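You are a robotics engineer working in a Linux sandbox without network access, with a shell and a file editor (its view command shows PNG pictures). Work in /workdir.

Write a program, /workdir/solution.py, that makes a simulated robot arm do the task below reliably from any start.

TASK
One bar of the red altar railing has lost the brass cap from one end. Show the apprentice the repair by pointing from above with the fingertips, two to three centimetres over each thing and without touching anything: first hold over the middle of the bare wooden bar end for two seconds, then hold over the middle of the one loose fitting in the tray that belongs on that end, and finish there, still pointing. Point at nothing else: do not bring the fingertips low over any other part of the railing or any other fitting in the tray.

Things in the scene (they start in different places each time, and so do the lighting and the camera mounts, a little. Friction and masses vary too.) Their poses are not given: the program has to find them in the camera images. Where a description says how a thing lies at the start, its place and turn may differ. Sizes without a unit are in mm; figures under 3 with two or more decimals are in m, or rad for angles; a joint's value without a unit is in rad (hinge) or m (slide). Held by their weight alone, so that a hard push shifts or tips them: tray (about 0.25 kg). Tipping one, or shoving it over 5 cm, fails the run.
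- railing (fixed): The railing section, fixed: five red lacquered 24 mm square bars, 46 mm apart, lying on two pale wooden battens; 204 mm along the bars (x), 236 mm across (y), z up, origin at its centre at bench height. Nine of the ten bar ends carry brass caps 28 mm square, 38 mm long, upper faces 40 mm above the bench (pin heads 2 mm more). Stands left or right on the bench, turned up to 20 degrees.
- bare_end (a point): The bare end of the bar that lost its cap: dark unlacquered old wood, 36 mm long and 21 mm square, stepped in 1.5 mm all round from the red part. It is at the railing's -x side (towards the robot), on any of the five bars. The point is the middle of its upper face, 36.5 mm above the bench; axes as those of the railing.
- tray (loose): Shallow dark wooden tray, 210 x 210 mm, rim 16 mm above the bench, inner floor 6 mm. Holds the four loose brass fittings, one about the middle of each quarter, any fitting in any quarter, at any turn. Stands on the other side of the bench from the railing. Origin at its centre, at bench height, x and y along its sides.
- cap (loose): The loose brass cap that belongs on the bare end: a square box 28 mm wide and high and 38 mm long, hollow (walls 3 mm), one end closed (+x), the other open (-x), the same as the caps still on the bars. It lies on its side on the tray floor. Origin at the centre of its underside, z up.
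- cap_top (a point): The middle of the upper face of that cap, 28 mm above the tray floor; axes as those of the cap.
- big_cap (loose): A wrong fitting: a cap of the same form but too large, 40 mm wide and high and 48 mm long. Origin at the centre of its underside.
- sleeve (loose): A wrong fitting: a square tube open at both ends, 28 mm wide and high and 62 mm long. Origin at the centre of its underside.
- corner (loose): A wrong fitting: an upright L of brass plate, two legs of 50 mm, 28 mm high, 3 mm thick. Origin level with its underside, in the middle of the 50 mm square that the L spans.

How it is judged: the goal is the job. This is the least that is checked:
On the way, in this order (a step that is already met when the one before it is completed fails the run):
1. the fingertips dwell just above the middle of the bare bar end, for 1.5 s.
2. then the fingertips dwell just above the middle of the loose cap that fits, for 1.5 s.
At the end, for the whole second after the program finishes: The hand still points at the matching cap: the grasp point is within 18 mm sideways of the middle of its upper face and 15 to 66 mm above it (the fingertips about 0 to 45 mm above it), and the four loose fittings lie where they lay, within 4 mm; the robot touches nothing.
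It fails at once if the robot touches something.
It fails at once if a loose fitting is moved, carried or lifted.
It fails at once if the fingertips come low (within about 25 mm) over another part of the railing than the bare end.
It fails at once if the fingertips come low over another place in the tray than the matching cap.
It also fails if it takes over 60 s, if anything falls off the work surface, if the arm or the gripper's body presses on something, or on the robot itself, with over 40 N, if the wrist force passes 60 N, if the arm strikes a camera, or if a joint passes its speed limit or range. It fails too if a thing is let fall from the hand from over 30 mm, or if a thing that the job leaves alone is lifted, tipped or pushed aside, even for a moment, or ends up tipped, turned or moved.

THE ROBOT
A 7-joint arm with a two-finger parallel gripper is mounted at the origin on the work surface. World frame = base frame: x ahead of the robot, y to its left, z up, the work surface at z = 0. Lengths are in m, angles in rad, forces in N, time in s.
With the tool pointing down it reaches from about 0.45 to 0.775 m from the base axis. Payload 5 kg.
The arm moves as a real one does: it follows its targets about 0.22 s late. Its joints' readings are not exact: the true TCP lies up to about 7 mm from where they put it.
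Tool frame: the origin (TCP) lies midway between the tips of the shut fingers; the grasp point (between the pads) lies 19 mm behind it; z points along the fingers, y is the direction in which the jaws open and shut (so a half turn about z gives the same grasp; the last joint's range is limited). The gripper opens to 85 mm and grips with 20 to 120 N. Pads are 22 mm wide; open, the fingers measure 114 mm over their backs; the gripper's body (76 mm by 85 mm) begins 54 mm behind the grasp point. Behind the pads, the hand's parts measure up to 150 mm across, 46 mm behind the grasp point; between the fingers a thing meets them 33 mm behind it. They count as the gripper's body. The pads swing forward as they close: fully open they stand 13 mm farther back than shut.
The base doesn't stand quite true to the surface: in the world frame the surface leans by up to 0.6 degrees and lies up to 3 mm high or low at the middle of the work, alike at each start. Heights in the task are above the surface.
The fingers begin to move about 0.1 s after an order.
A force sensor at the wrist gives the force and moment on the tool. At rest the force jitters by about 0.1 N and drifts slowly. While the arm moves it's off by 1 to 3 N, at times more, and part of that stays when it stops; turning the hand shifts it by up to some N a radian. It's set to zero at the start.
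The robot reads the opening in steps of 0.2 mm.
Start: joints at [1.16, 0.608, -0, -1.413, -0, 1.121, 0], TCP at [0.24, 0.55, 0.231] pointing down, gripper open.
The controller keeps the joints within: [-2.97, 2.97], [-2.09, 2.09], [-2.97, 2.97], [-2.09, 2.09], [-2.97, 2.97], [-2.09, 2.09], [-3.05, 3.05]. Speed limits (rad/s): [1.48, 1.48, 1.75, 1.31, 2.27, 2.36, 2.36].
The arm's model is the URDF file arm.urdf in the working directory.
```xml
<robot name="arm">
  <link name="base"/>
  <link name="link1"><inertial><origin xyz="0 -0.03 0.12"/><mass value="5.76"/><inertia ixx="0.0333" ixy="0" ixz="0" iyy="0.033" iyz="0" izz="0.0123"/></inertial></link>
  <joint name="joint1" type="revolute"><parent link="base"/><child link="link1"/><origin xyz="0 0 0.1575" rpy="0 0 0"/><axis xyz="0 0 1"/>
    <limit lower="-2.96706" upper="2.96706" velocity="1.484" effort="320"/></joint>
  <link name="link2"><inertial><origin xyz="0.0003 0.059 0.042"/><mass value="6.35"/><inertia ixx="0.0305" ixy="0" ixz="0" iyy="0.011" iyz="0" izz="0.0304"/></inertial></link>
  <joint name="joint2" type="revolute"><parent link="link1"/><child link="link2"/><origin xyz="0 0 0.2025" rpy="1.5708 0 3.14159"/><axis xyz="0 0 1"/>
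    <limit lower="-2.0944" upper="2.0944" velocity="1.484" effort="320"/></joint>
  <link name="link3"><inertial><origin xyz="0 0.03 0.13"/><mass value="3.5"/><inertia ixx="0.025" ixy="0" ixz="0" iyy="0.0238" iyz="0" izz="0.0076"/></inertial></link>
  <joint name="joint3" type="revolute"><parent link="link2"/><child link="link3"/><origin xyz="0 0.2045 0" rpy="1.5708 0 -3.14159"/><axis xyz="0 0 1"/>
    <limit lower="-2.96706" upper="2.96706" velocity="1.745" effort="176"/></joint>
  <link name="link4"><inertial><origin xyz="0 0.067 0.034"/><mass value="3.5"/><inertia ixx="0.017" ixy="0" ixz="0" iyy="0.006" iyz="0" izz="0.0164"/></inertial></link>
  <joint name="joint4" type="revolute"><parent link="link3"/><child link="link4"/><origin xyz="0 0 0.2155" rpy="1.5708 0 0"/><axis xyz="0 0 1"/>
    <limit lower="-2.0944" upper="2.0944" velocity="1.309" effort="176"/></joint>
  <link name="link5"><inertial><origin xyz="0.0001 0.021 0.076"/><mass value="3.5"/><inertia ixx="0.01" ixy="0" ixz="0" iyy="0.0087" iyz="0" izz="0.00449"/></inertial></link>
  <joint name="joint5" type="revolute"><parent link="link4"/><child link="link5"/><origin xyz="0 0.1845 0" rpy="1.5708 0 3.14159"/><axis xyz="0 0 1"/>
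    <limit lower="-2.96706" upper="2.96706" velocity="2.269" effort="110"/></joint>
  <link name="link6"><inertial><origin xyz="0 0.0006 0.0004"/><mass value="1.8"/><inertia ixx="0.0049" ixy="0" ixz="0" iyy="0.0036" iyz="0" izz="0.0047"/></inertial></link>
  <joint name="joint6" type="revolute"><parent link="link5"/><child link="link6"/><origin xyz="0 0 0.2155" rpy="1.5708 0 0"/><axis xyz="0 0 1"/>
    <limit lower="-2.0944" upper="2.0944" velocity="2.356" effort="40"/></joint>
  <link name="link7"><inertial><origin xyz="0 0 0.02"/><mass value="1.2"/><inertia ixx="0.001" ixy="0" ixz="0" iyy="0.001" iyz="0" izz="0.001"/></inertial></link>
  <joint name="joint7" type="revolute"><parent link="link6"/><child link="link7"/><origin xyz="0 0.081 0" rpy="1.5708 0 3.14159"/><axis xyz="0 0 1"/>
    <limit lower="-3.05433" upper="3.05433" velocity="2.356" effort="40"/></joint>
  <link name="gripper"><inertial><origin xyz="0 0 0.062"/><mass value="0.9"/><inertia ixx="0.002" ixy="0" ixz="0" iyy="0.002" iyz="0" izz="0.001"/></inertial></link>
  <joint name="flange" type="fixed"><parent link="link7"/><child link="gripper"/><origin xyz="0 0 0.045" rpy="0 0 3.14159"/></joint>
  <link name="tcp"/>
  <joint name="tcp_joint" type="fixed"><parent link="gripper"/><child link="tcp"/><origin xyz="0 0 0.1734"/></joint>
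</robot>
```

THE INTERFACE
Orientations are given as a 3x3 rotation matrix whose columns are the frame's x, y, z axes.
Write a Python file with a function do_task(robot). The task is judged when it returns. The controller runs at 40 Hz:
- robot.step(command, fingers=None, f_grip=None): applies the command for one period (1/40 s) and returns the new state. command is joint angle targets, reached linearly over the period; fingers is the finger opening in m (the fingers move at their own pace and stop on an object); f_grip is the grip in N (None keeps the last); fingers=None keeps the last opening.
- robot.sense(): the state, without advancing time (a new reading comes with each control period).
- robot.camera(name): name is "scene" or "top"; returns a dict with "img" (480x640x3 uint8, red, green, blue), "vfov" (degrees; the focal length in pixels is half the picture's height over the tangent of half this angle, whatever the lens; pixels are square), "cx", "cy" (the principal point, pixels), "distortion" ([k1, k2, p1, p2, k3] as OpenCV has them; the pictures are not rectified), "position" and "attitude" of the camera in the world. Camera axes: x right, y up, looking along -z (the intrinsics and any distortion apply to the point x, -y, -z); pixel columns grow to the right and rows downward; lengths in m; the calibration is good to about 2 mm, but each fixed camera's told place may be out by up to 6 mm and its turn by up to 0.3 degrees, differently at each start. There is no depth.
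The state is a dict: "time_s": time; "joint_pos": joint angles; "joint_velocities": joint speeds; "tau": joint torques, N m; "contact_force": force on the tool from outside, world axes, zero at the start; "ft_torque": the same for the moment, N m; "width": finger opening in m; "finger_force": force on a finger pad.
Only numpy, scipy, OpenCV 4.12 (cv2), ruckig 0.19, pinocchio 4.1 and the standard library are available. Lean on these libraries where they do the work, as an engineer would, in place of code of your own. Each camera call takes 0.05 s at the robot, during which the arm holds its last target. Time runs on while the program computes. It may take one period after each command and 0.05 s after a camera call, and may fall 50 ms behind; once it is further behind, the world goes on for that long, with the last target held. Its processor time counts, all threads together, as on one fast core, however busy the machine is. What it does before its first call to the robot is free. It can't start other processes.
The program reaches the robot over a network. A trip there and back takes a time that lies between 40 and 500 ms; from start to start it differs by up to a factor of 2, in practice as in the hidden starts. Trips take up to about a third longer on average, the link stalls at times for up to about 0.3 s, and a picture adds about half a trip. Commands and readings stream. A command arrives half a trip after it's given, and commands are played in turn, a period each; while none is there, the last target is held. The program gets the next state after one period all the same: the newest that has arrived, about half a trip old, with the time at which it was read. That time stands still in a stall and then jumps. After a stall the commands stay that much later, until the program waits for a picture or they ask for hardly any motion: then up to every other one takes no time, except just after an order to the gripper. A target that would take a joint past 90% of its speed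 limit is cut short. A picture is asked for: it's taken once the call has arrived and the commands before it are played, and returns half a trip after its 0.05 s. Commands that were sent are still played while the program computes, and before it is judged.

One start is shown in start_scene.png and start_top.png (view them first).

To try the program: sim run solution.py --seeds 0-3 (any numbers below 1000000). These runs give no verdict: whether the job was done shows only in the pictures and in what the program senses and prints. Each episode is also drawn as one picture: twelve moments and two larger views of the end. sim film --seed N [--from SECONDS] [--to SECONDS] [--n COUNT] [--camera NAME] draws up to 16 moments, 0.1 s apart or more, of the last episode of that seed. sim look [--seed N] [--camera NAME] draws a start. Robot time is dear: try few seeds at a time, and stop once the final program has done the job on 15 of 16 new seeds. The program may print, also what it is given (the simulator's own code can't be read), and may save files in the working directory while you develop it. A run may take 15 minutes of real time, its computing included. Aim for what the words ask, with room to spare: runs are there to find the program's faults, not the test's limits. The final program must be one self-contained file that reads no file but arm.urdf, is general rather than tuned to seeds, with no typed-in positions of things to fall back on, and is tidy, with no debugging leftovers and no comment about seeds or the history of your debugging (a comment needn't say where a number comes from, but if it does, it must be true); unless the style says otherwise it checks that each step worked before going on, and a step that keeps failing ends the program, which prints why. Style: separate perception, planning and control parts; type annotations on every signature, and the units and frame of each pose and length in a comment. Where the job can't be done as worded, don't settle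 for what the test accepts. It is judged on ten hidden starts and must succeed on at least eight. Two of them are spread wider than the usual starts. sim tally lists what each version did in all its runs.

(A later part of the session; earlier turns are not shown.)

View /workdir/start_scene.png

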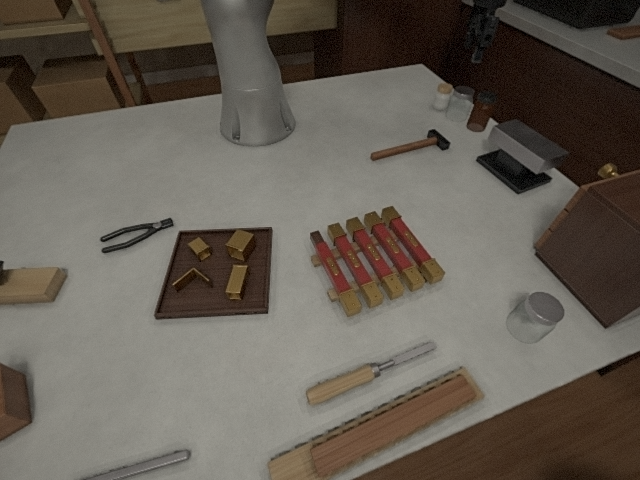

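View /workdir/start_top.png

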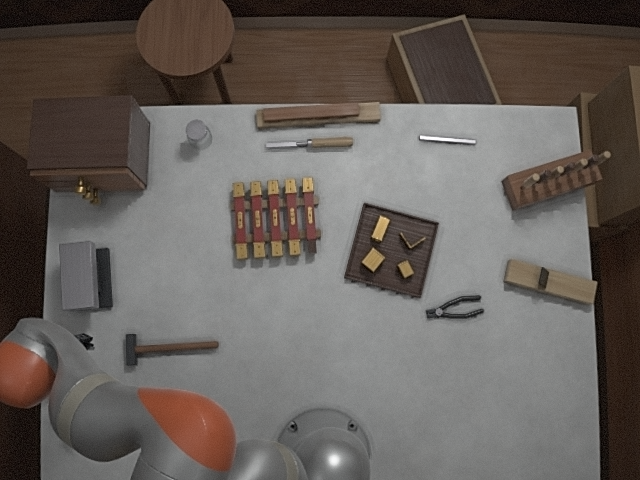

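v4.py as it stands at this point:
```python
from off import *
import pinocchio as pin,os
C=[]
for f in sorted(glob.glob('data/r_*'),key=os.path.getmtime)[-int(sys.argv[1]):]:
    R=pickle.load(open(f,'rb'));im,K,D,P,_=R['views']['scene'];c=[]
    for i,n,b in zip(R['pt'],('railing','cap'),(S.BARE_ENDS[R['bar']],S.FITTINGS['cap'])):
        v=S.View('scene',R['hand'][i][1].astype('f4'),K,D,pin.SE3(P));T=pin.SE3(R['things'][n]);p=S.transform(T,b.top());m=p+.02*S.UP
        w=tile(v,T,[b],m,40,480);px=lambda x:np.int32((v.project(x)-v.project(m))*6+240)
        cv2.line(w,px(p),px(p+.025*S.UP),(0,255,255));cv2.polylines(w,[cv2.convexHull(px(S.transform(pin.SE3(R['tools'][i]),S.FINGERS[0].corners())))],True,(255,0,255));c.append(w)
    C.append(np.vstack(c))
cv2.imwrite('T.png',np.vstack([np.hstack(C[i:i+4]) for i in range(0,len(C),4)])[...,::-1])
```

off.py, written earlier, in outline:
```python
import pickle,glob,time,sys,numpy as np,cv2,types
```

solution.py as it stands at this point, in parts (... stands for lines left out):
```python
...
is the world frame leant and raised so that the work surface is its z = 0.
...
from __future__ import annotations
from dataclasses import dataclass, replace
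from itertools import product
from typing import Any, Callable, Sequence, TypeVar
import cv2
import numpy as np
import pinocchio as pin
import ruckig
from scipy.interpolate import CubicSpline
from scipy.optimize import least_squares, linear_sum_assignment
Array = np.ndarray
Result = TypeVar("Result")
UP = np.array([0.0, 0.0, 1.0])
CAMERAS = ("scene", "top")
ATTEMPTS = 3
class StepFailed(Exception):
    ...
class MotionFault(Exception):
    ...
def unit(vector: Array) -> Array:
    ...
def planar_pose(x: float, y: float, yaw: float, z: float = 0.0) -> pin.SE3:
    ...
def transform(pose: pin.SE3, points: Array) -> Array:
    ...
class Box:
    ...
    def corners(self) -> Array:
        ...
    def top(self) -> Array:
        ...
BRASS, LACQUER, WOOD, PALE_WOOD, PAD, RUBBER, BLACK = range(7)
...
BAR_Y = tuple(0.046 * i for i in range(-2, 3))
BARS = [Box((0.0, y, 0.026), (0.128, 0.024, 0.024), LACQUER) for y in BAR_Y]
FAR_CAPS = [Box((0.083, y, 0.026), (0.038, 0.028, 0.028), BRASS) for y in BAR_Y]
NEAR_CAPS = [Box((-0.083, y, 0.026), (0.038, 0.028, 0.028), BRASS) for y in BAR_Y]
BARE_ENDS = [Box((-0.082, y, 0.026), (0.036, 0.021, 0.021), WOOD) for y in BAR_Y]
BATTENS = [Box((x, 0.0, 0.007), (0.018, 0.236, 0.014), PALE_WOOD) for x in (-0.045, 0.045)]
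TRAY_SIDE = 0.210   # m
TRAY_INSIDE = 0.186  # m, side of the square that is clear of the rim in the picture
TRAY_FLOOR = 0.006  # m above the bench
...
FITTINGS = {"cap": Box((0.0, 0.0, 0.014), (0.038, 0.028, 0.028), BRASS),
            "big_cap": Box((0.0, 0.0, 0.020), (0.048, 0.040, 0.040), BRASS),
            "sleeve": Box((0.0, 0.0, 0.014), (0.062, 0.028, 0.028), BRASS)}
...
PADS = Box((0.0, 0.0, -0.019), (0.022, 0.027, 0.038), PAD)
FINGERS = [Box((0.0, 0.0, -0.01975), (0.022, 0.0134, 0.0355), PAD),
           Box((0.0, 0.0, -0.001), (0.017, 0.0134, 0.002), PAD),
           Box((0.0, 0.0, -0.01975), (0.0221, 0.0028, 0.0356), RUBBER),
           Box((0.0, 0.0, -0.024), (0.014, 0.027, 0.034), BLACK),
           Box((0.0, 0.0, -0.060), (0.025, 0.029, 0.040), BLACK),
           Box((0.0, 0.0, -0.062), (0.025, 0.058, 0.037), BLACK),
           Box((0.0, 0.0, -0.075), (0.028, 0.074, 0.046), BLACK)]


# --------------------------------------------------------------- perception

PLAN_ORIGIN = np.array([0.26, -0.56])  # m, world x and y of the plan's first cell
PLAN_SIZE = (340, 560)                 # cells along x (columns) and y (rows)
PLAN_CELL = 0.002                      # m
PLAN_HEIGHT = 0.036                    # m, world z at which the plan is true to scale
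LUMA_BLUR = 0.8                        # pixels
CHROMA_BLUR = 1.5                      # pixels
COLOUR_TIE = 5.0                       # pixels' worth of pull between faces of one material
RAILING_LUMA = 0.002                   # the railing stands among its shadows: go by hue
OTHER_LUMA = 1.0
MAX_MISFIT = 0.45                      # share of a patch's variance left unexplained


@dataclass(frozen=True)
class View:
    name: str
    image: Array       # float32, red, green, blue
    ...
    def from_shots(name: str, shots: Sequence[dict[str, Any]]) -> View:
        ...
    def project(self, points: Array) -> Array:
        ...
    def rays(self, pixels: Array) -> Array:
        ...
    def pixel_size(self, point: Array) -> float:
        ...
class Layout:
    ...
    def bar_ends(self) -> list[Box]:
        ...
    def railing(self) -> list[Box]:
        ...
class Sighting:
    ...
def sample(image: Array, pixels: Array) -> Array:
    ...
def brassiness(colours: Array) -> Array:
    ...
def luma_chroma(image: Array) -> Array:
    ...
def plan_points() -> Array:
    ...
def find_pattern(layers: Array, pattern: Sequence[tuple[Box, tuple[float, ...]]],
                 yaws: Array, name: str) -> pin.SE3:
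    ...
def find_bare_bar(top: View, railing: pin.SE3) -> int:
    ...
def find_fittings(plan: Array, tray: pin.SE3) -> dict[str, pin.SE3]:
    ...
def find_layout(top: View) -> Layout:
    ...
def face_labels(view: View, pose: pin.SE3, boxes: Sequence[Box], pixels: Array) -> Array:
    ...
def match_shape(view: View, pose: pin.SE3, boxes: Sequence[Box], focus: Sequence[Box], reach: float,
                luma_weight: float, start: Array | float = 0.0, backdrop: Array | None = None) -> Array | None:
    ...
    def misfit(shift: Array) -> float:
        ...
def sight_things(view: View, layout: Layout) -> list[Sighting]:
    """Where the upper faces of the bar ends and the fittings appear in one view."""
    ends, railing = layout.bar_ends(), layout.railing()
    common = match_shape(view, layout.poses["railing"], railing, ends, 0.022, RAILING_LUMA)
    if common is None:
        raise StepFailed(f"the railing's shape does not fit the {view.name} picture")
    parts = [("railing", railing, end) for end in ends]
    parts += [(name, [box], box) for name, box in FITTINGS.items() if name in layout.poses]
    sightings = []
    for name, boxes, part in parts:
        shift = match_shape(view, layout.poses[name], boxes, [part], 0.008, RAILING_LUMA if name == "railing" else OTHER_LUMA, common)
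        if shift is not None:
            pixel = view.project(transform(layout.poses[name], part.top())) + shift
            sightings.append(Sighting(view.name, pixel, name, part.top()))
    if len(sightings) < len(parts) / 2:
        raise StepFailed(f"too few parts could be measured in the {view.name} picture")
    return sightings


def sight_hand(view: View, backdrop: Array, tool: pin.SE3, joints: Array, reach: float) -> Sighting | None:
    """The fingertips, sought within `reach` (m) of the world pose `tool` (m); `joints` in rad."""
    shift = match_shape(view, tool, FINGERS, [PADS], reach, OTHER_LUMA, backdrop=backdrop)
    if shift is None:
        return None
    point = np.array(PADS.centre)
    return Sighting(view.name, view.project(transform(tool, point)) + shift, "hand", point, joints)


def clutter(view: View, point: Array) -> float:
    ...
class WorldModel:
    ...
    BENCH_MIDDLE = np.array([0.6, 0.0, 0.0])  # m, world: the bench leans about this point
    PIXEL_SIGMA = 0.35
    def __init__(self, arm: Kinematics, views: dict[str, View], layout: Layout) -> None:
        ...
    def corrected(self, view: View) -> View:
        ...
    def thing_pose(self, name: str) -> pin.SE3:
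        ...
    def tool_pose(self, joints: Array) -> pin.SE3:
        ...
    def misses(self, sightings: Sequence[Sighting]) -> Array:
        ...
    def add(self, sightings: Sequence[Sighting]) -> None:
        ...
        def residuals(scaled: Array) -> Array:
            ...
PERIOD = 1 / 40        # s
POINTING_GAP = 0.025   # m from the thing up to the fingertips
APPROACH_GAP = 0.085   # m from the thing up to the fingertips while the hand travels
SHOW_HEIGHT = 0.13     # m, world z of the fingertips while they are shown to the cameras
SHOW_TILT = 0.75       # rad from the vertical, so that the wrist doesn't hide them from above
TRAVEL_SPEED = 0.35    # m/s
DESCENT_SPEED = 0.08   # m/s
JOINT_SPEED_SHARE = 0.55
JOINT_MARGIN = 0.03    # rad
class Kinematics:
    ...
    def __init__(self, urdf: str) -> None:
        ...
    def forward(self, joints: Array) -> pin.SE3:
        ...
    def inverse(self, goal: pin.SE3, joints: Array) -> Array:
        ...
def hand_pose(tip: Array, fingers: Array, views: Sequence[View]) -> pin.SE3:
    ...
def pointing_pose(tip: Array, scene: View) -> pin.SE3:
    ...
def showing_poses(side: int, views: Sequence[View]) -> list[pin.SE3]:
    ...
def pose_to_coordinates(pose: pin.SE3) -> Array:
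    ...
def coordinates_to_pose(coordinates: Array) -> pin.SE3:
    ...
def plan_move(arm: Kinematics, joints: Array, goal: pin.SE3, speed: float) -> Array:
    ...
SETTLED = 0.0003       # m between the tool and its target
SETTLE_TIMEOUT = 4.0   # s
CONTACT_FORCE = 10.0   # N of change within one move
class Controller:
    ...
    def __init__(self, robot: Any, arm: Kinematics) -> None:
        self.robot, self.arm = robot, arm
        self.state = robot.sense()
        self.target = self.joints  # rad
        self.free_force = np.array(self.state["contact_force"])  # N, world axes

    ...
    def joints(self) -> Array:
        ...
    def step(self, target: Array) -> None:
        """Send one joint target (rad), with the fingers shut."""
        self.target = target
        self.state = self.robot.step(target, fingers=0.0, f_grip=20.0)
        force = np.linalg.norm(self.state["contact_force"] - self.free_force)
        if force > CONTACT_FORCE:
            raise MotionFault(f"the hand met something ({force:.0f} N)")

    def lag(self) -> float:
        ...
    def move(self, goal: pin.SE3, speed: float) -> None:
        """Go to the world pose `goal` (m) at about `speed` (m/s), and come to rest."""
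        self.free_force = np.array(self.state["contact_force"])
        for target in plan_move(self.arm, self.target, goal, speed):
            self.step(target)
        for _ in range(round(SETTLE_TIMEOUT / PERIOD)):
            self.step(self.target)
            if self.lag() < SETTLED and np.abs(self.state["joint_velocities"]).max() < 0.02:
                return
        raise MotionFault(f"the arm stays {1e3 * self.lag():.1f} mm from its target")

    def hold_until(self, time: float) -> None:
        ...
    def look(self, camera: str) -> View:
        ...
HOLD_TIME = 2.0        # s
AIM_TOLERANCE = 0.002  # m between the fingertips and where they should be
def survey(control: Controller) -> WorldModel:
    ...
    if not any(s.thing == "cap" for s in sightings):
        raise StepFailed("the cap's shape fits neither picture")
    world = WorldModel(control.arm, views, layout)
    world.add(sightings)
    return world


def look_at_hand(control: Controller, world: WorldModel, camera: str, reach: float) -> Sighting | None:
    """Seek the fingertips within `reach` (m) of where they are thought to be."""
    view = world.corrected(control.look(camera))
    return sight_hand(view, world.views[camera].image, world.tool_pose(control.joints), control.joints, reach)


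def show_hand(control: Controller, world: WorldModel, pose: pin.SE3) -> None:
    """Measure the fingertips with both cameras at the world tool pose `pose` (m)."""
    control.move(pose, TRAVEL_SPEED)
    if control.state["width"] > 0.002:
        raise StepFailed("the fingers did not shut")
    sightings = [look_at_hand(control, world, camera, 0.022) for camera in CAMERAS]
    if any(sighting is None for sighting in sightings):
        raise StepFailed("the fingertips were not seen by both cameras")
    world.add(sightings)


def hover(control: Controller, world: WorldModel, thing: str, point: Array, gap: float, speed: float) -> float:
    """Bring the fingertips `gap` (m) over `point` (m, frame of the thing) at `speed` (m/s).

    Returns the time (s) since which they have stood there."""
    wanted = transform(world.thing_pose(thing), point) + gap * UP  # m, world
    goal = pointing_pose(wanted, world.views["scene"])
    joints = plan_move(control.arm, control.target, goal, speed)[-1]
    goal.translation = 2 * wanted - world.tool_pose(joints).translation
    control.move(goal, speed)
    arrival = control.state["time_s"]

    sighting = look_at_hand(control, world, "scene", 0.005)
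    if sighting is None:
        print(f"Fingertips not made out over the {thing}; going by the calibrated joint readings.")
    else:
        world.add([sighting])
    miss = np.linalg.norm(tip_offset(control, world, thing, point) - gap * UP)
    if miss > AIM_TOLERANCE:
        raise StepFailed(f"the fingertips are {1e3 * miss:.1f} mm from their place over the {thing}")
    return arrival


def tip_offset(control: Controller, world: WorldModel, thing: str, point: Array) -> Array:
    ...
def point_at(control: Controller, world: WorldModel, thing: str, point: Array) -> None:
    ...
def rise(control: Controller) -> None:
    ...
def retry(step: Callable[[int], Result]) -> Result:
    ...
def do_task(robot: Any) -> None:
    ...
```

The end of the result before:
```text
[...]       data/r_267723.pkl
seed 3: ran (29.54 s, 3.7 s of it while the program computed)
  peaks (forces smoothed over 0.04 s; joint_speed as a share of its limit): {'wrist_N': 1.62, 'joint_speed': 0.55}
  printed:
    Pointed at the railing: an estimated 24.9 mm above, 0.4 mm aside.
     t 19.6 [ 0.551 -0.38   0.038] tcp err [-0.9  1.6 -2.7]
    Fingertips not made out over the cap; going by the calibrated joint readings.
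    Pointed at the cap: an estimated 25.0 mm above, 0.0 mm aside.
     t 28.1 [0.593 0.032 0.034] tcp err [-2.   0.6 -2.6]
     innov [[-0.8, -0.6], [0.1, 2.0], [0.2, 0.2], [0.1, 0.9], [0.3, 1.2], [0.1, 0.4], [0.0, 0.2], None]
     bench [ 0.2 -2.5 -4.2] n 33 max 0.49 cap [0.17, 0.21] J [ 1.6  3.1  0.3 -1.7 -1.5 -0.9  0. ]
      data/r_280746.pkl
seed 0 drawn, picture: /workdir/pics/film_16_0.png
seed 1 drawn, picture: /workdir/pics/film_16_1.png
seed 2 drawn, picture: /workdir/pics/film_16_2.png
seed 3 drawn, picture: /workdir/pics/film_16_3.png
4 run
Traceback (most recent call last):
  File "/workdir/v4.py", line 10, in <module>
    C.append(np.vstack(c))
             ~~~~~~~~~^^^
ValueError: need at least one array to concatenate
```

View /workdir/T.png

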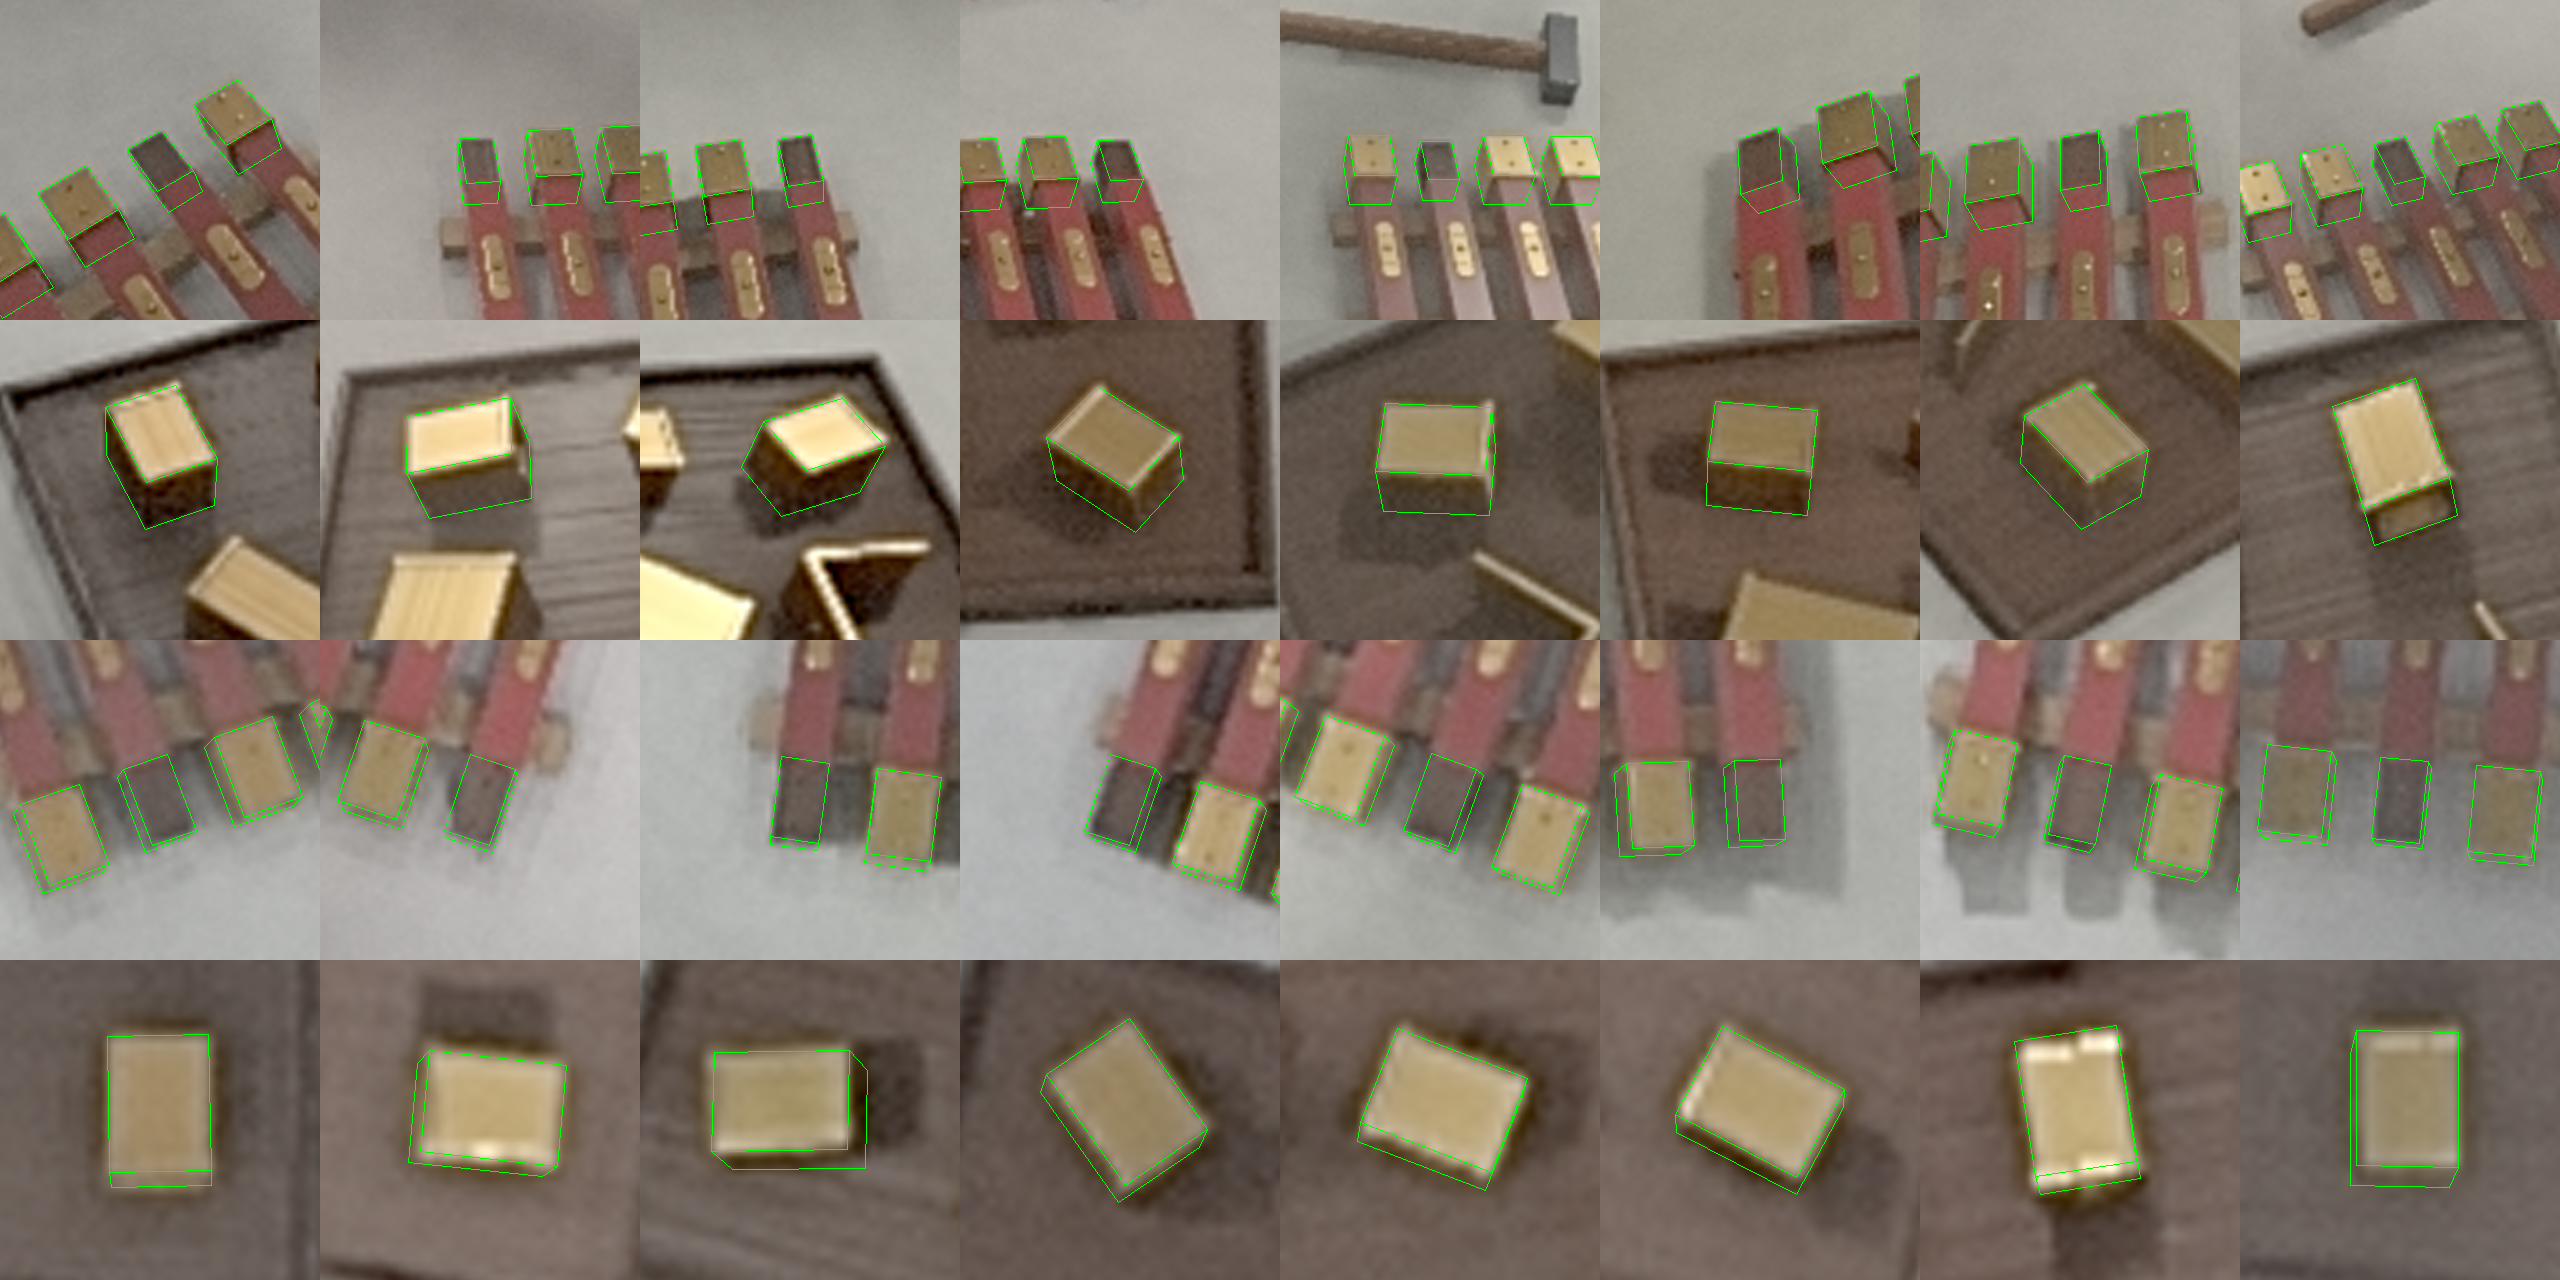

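```bash
cd /workdir; python3 - <<'E'
s=open('solution.py').read()
def R(a,b):
    global s
    assert a in s,a
    s=s.replace(a,b)
R("one move\n","one move\nFORCE_PER_TURN = 6.0   # N/rad allowed for the sensor's shift as the hand turns\n")
R('''        self.free_force = np.array(self.state["contact_force"])  # N, world axes
''','''        self.departure = self.state  # the state in which the latest move began
''')
R('''        force = np.linalg.norm(self.state["contact_force"] - self.free_force)
        if force > CONTACT_FORCE:''','''        force = np.linalg.norm(np.subtract(self.state["contact_force"], self.departure["contact_force"]))
        moved = self.arm.forward(np.array(self.departure["joint_pos"])).actInv(self.arm.forward(self.joints))
        if force > CONTACT_FORCE + FORCE_PER_TURN * np.linalg.norm(pin.log3(moved.rotation)):''')
R('''        self.free_force = np.array(self.state["contact_force"])
''','''        self.departure = self.state
''')
R('''reach: float) -> Sighting | None:
    """Seek the fingertips within `reach` (m) of where they are thought to be."""
    view = world.corrected(control.look(camera))
    return sight_hand(view, world.views[camera].image, world.tool_pose(control.joints), control.joints, reach)
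''','''reach: float) -> Sighting:
    """Seek the fingertips within `reach` (m) of where they are thought to be."""
    view, joints = world.corrected(control.look(camera)), control.joints
    sighting = sight_hand(view, world.views[camera].image, world.tool_pose(joints), joints, reach)
    if sighting is None:
        raise StepFailed(f"the fingertips can't be made out in the {camera} picture")
    return sighting
''')
R('''    sightings = [look_at_hand(control, world, camera, 0.022) for camera in CAMERAS]
    if any(sighting is None for sighting in sightings):
        raise StepFailed("the fingertips were not seen by both cameras")
    world.add(sightings)
''','''    world.add([look_at_hand(control, world, camera, 0.022) for camera in CAMERAS])
''')
a=s.index('    sighting = look_at_hand(control, world, "scene"');b=s.index("    miss = np.linalg.norm(tip_off")
s=s[:a]+'''    try:
        world.add([look_at_hand(control, world, "scene", 0.005)])
    except StepFailed as failure:  # dark fingers can vanish against the dark tray
        print(f"Going by the calibrated joint readings over the {thing}: {failure}.")
'''+s[b:]
R("0.022, RAILING","WIDE_SEARCH, RAILING");R("camera, 0.022)","camera, WIDE_SEARCH)");R('"scene", 0.005)','"scene", CLOSE_SEARCH)')
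R('''        shift = match_shape(view, layout.poses[name], boxes, [part], 0.008, RAILING_LUMA if name == "railing" else OTHER_LUMA, common)''','''        luma_weight = RAILING_LUMA if name == "railing" else OTHER_LUMA
        shift = match_shape(view, layout.poses[name], boxes, [part], PART_SEARCH, luma_weight, common)''')
R("MAX_MISFIT = 0.45 ","""WIDE_SEARCH = 0.022                    # m, covers all the errors of cameras and arm
PART_SEARCH = 0.008                    # m, once the railing as a whole is matched
CLOSE_SEARCH = 0.005                   # m, once the hand is calibrated
MAX_MISFIT = 0.45 """)
open('solution.py','w').write(s)
E
sh mk.sh; sim run rec.py --seeds 0;sim run rec.py --seeds 4-7; python3 v4.py 8
```

View /workdir/T.png

```text
seed 0: ran (30.23 s, 3.96 s of it while the program computed)
  peaks (forces smoothed over 0.04 s; joint_speed as a share of its limit): {'wrist_N': 2.58, 'joint_speed': 0.54}
  printed:
    Pointed at the railing: an estimated 24.9 mm above, 0.1 mm aside.
     t 19.9 [0.485 0.247 0.037] tcp err [-1.1 -2.  -2.3]
    Pointed at the cap: an estimated 25.0 mm above, 0.1 mm aside.
     t 28.7 [ 0.596 -0.068  0.035] tcp err [-2.1 -1.6 -2.4]
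     innov [[-0.7, -0.1], [0.0, 1.1], [0.9, 0.1], [-0.3, 1.5], [0.0, -0.1], [-0.1, 0.0], [-0.2, -0.2], [-0.1, 0.0]]
     bench [ 1.3 -1.1 -2.4] n 34 max 0.46 cap [0.14, 0.17] J [-0.   2.6 -2.1 -1.6 -2.6 -0.   0. ]
      data/r_273990.pkl
seed 0 drawn, picture: /workdir/pics/film_17_0.png
1 run
seed 4: ran (27.92 s, 4.82 s of it while the program computed)
  peaks (forces smoothed over 0.04 s; joint_speed as a share of its limit): {'wrist_N': 2.14, 'joint_speed': 0.54}
  printed:
    Pointed at the railing: an estimated 24.9 mm above, 0.0 mm aside.
     t 18.4 [0.552 0.115 0.037] tcp err [-1.6 -1.5 -2.4]
    Pointed at the cap: an estimated 25.1 mm above, 0.1 mm aside.
     t 26.5 [ 0.468 -0.218  0.033] tcp err [-2.3 -0.2 -2.3]
     innov [[-0.9, -1.4], [-0.2, 2.9], [-0.7, 0.4], [0.2, 1.2], [0.0, 0.2], [-0.1, 0.1], [0.1, 0.4], [-0.1, -0.2]]
     bench [ 0.4  3.3 -6.3] n 34 max 0.51 cap [0.13, 0.14] J [ 0.2  3.  -1.3 -1.4 -1.9 -1.  -0. ]
      data/r_257364.pkl
seed 5: ran (26.32 s, 3.32 s of it while the program computed)
  peaks (forces smoothed over 0.04 s; joint_speed as a share of its limit): {'wrist_N': 2.19, 'joint_speed': 0.47}
  printed:
    Pointed at the railing: an estimated 25.1 mm above, 0.1 mm aside.
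     t 17.0 [ 0.542 -0.003  0.037] tcp err [-1.2 -1.1 -1.7]
    Pointed at the cap: an estimated 25.0 mm above, 0.0 mm aside.
     t 24.9 [0.599 0.357 0.034] tcp err [-0.5 -1.9 -3.3]
     innov [[-0.5, 0.1], [-0.2, 0.9], [-0.3, -0.4], [-0.1, 1.3], [0.1, 0.4], [-0.1, -0.2], [-0.6, 0.8], [-0.1, 0.0]]
     bench [ 0.2  0.8 -4.3] n 34 max 0.56 cap [0.07, 0.06] J [-0.6  3.8 -0.5 -1.  -3.7 -1.   0. ]
      data/r_266350.pkl
seed 6: ran (28.44 s, 3.47 s of it while the program computed)
  peaks (forces smoothed over 0.04 s; joint_speed as a share of its limit): {'wrist_N': 2.78, 'joint_speed': 0.54}
  printed:
    Pointed at the railing: an estimated 24.9 mm above, 0.2 mm aside.
     t 18.7 [0.519 0.126 0.037] tcp err [-2.  -1.  -2.2]
    Pointed at the cap: an estimated 24.8 mm above, 0.3 mm aside.
     t 27.0 [ 0.656 -0.12   0.036] tcp err [-1.9  1.  -2.8]
     innov [[-1.1, -0.1], [0.2, 1.2], [1.1, 0.5], [-0.4, 0.8], [-0.3, -0.2], [-0.2, 0.0], [0.8, -0.1], [0.1, 0.9]]
     bench [ 1.4 -2.7 -3.1] n 34 max 0.66 cap [0.1, 0.14] J [ 2.2  2.6 -0.7 -2.1 -1.5 -0.1  0. ]
      data/r_293499.pkl
seed 7: ran (28.5 s, 3.22 s of it while the program computed)
  peaks (forces smoothed over 0.04 s; joint_speed as a share of its limit): {'wrist_N': 1.56, 'joint_speed': 0.54}
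  printed:
    Pointed at the railing: an estimated 25.0 mm above, 0.1 mm aside.
     t 18.9 [ 0.537 -0.18   0.037] tcp err [-1.8  0.3 -2.4]
    Pointed at the cap: an estimated 24.9 mm above, 0.1 mm aside.
     t 27.0 [0.563 0.092 0.035] tcp err [-1.9 -1.6 -3.2]
     innov [[-0.9, -0.6], [-0.4, 2.2], [0.0, 0.0], [0.3, 1.3], [0.1, 0.7], [-0.1, 0.1], [0.3, 1.2], [0.1, 0.2]]
     bench [ 1.3  2.6 -3.4] n 33 max 0.58 cap [0.24, 0.27] J [-0.6  4.2 -1.3 -1.5 -1.7 -1.2 -0. ]
      data/r_253245.pkl
seed 4 drawn, picture: /workdir/pics/film_21_4.png
seed 5 drawn, picture: /workdir/pics/film_21_5.png
seed 6 drawn, picture: /workdir/pics/film_21_6.png
seed 7 drawn, picture: /workdir/pics/film_21_7.png
4 run
```

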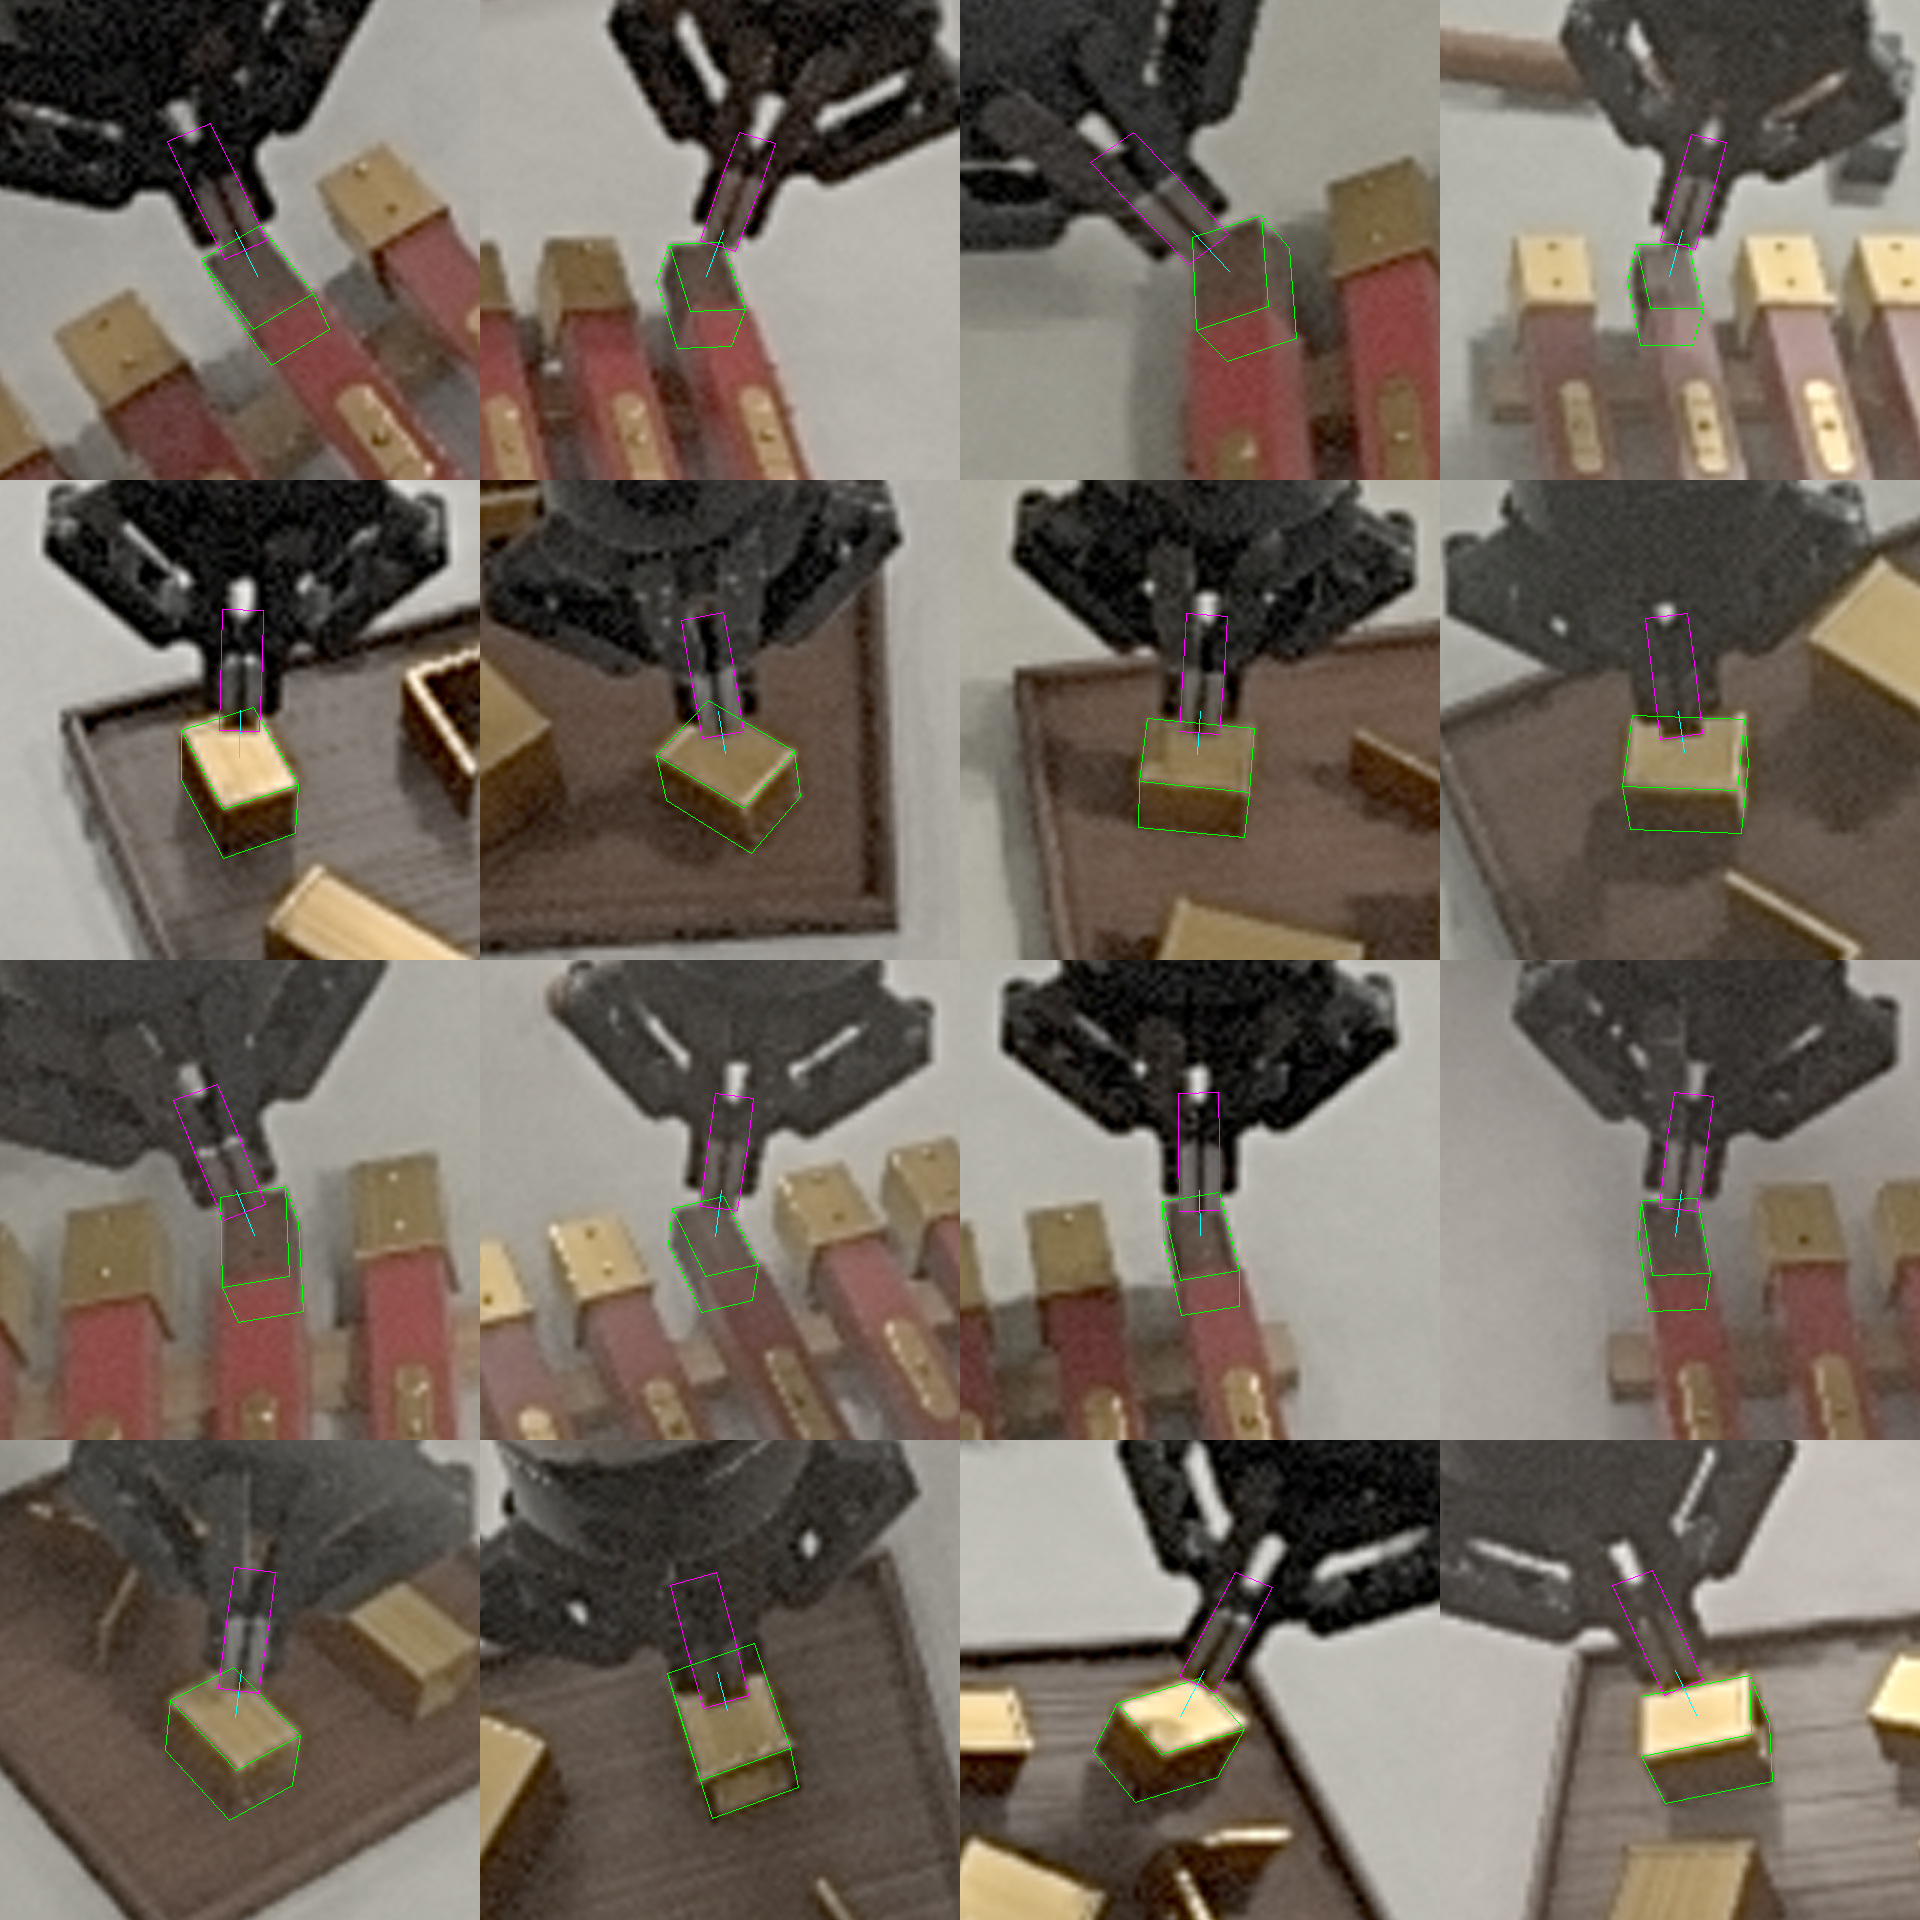

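```bash
cd /workdir; sed -i 's/np.array(\[0.26, -0.56\])/np.array([0.26, -0.62])/; s/PLAN_SIZE = (340, 560)/PLAN_SIZE = (350, 620)/' solution.py
cat > stress.py <<'E'
from off import *
import pinocchio as pin
from multiprocessing import Pool
F=sorted(glob.glob('data/r_*'))
def go(i):
    r=np.random.default_rng(i);R=pickle.load(open(F[i%len(F)],'rb'));g=r.uniform(.5,1.5)*r.uniform(.87,1.13,3);V={}
    for n,(im,K,D,P,_) in R['views'].items():
        V[n]=S.View(n,np.clip(im*g+r.normal(0,3,im.shape),0,255).astype('f4'),K,D,pin.SE3(P)*pin.SE3(pin.exp3(S.unit(r.normal(size=3))*.0055),S.unit(r.normal(size=3))*.007))
    S.LOG.clear()
    try:
        L=S.find_layout(V['top']);sg=[s for v in V.values() for s in S.sight_things(v,L)];W=S.WorldModel(arm,V,L);W.add(sg)
        for k in (0,2):
            h=[S.sight_hand(W.corrected(S.replace(V[n],image=np.clip(im*g+r.normal(0,3,im.shape),0,255).astype('f4'))),V[n].image,W.tool_pose(q),q,.022) for n,im,q in R['hand'][k:k+2]]
            if None in h:raise S.StepFailed('hand')
            W.add(h)
    except S.StepFailed as e:return i,g,str(e),S.LOG[-3:]
    E=[]
    for k,n,b in zip(R['pt'],('railing','cap'),(S.BARE_ENDS,None)):
        p,p0=(b[L.bare_bar].top(),b[R['bar']].top()) if b else [S.FITTINGS['cap'].top()]*2
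        E+=list(W.tool_pose(R['hand'][k][2]).translation-S.transform(W.thing_pose(n),p)-R['tools'][k][:3,3]+S.transform(pin.SE3(R['things'][n]),p0))
    return np.array(E)*1e3
o=Pool(4).map(go,range(64));E=np.array([x for x in o if not isinstance(x,tuple)]);print([x for x in o if isinstance(x,tuple)],len(E),E.std(0),abs(E).max(0))
E
OMP_NUM_THREADS=1 python3 stress.py; awk 'length>115' solution.py; sed -n '/- control$/,$p' solution.py
```

View /workdir/pics/film_21_5.png

```text
[] 64 [0.89 0.51 0.75 0.52 0.56 0.71] [3.05 1.24 2.42 1.51 2.21 2.75]
# ------------------------------------------------------------------ control

SETTLED = 0.0003       # m between the tool and its target
SETTLE_TIMEOUT = 4.0   # s
CONTACT_FORCE = 10.0   # N of change within one move
FORCE_PER_TURN = 6.0   # N/rad allowed for the sensor's shift as the hand turns


class Controller:
    """Streams joint targets to the robot and checks that the arm follows, touching nothing."""

    def __init__(self, robot: Any, arm: Kinematics) -> None:
        self.robot, self.arm = robot, arm
        self.state = robot.sense()
        self.target = self.joints  # rad
        self.departure = self.state  # the state in which the latest move began

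    @property
    def joints(self) -> Array:
        """The newest joint readings (rad)."""
        return np.array(self.state["joint_pos"])

    def step(self, target: Array) -> None:
        """Send one joint target (rad), with the fingers shut."""
        self.target = target
        self.state = self.robot.step(target, fingers=0.0, f_grip=20.0)
        force = np.linalg.norm(np.subtract(self.state["contact_force"], self.departure["contact_force"]))
        moved = self.arm.forward(np.array(self.departure["joint_pos"])).actInv(self.arm.forward(self.joints))
        if force > CONTACT_FORCE + FORCE_PER_TURN * np.linalg.norm(pin.log3(moved.rotation)):
            raise MotionFault(f"the hand met something ({force:.0f} N)")

    def lag(self) -> float:
        """Distance (m) from the tool to its target, by the joint readings."""
        return float(np.linalg.norm(self.arm.forward(self.joints).translation
                                    - self.arm.forward(self.target).translation))

    def move(self, goal: pin.SE3, speed: float) -> None:
        """Go to the world pose `goal` (m) at about `speed` (m/s), and come to rest."""
        self.departure = self.state
        for target in plan_move(self.arm, self.target, goal, speed):
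            self.step(target)
        for _ in range(round(SETTLE_TIMEOUT / PERIOD)):
            self.step(self.target)
            if self.lag() < SETTLED and np.abs(self.state["joint_velocities"]).max() < 0.02:
                return
        raise MotionFault(f"the arm stays {1e3 * self.lag():.1f} mm from its target")

    def hold_until(self, time: float) -> None:
        """Stand still until the robot's clock reads `time` (s)."""
        while self.state["time_s"] < time:
            self.step(self.target)
            if self.lag() > 5 * SETTLED:
                raise MotionFault("the arm did not hold still")

    def look(self, camera: str) -> View:
        return View.from_shots(camera, [self.robot.camera(camera) for _ in range(2)])


# ------------------------------------------------------------------ the job

HOLD_TIME = 2.0        # s
AIM_TOLERANCE = 0.002  # m between the fingertips and where they should be


def survey(control: Controller) -> WorldModel:
    """Find and measure the things while the arm is out of the way."""
    views = {name: control.look(name) for name in CAMERAS}
    layout = find_layout(views["top"])
    sightings = [s for view in views.values() for s in sight_things(view, layout)]
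    if not any(s.thing == "cap" for s in sightings):
        raise StepFailed("the cap's shape fits neither picture")
    world = WorldModel(control.arm, views, layout)
    world.add(sightings)
    return world


def look_at_hand(control: Controller, world: WorldModel, camera: str, reach: float) -> Sighting:
    """Seek the fingertips within `reach` (m) of where they are thought to be."""
    view, joints = world.corrected(control.look(camera)), control.joints
    sighting = sight_hand(view, world.views[camera].image, world.tool_pose(joints), joints, reach)
    if sighting is None:
        raise StepFailed(f"the fingertips can't be made out in the {camera} picture")
    return sighting


def show_hand(control: Controller, world: WorldModel, pose: pin.SE3) -> None:
    """Measure the fingertips with both cameras at the world tool pose `pose` (m)."""
    control.move(pose, TRAVEL_SPEED)
    if control.state["width"] > 0.002:
        raise StepFailed("the fingers did not shut")
    world.add([look_at_hand(control, world, camera, WIDE_SEARCH) for camera in CAMERAS])


def hover(control: Controller, world: WorldModel, thing: str, point: Array, gap: float, speed: float) -> float:
    """Bring the fingertips `gap` (m) over `point` (m, frame of the thing) at `speed` (m/s).

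    Returns the time (s) since which they have stood there."""
    wanted = transform(world.thing_pose(thing), point) + gap * UP  # m, world
    goal = pointing_pose(wanted, world.views["scene"])
    joints = plan_move(control.arm, control.target, goal, speed)[-1]
    goal.translation = 2 * wanted - world.tool_pose(joints).translation
    control.move(goal, speed)
    arrival = control.state["time_s"]

    try:
        world.add([look_at_hand(control, world, "scene", CLOSE_SEARCH)])
    except StepFailed as failure:  # dark fingers can vanish against the dark tray
        print(f"Going by the calibrated joint readings over the {thing}: {failure}.")
    miss = np.linalg.norm(tip_offset(control, world, thing, point) - gap * UP)
    if miss > AIM_TOLERANCE:
        raise StepFailed(f"the fingertips are {1e3 * miss:.1f} mm from their place over the {thing}")
    return arrival


def tip_offset(control: Controller, world: WorldModel, thing: str, point: Array) -> Array:
    """From `point` (m, frame of the thing) to the fingertips (m, world axes)."""
    return world.tool_pose(control.joints).translation - transform(world.thing_pose(thing), point)


def point_at(control: Controller, world: WorldModel, thing: str, point: Array) -> None:
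    """Come straight down over `point` (m, frame of the thing) and hold there."""
    retry(lambda _: hover(control, world, thing, point, APPROACH_GAP, TRAVEL_SPEED))
    arrival = retry(lambda _: hover(control, world, thing, point, POINTING_GAP, DESCENT_SPEED))
    control.hold_until(arrival + HOLD_TIME)
    offset = 1e3 * tip_offset(control, world, thing, point)  # mm
    print(f"Pointed at the {thing}: an estimated {offset[2]:.1f} mm above, {np.hypot(*offset[:2]):.1f} mm aside.")


def rise(control: Controller) -> None:
    """Go straight up from pointing to the travelling height."""
    lift = planar_pose(0, 0, 0, APPROACH_GAP - POINTING_GAP)  # m, world axes
    control.move(lift * control.arm.forward(control.target), TRAVEL_SPEED / 2)


def retry(step: Callable[[int], Result]) -> Result:
    """Run a step, which is told the number of the attempt, until it works or attempts run out."""
    for attempt in range(ATTEMPTS - 1):
        try:
            return step(attempt)
        except StepFailed as failure:
            print(f"Trying again: {failure}.")
    return step(ATTEMPTS - 1)


def do_task(robot: Any) -> None:
    cv2.setNumThreads(1)
    arm = Kinematics("arm.urdf")
    control = Controller(robot, arm)
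    try:
        world = retry(lambda _: survey(control))
        for side in (1, -1):
            poses = showing_poses(side, list(world.views.values()))
            retry(lambda attempt: show_hand(control, world, poses[3 * attempt]))
        point_at(control, world, "railing", BARE_ENDS[world.layout.bare_bar].top())
        rise(control)
        point_at(control, world, "cap", FITTINGS["cap"].top())
    except (StepFailed, MotionFault) as failure:
        print(f"Stopped: {failure}.")
```

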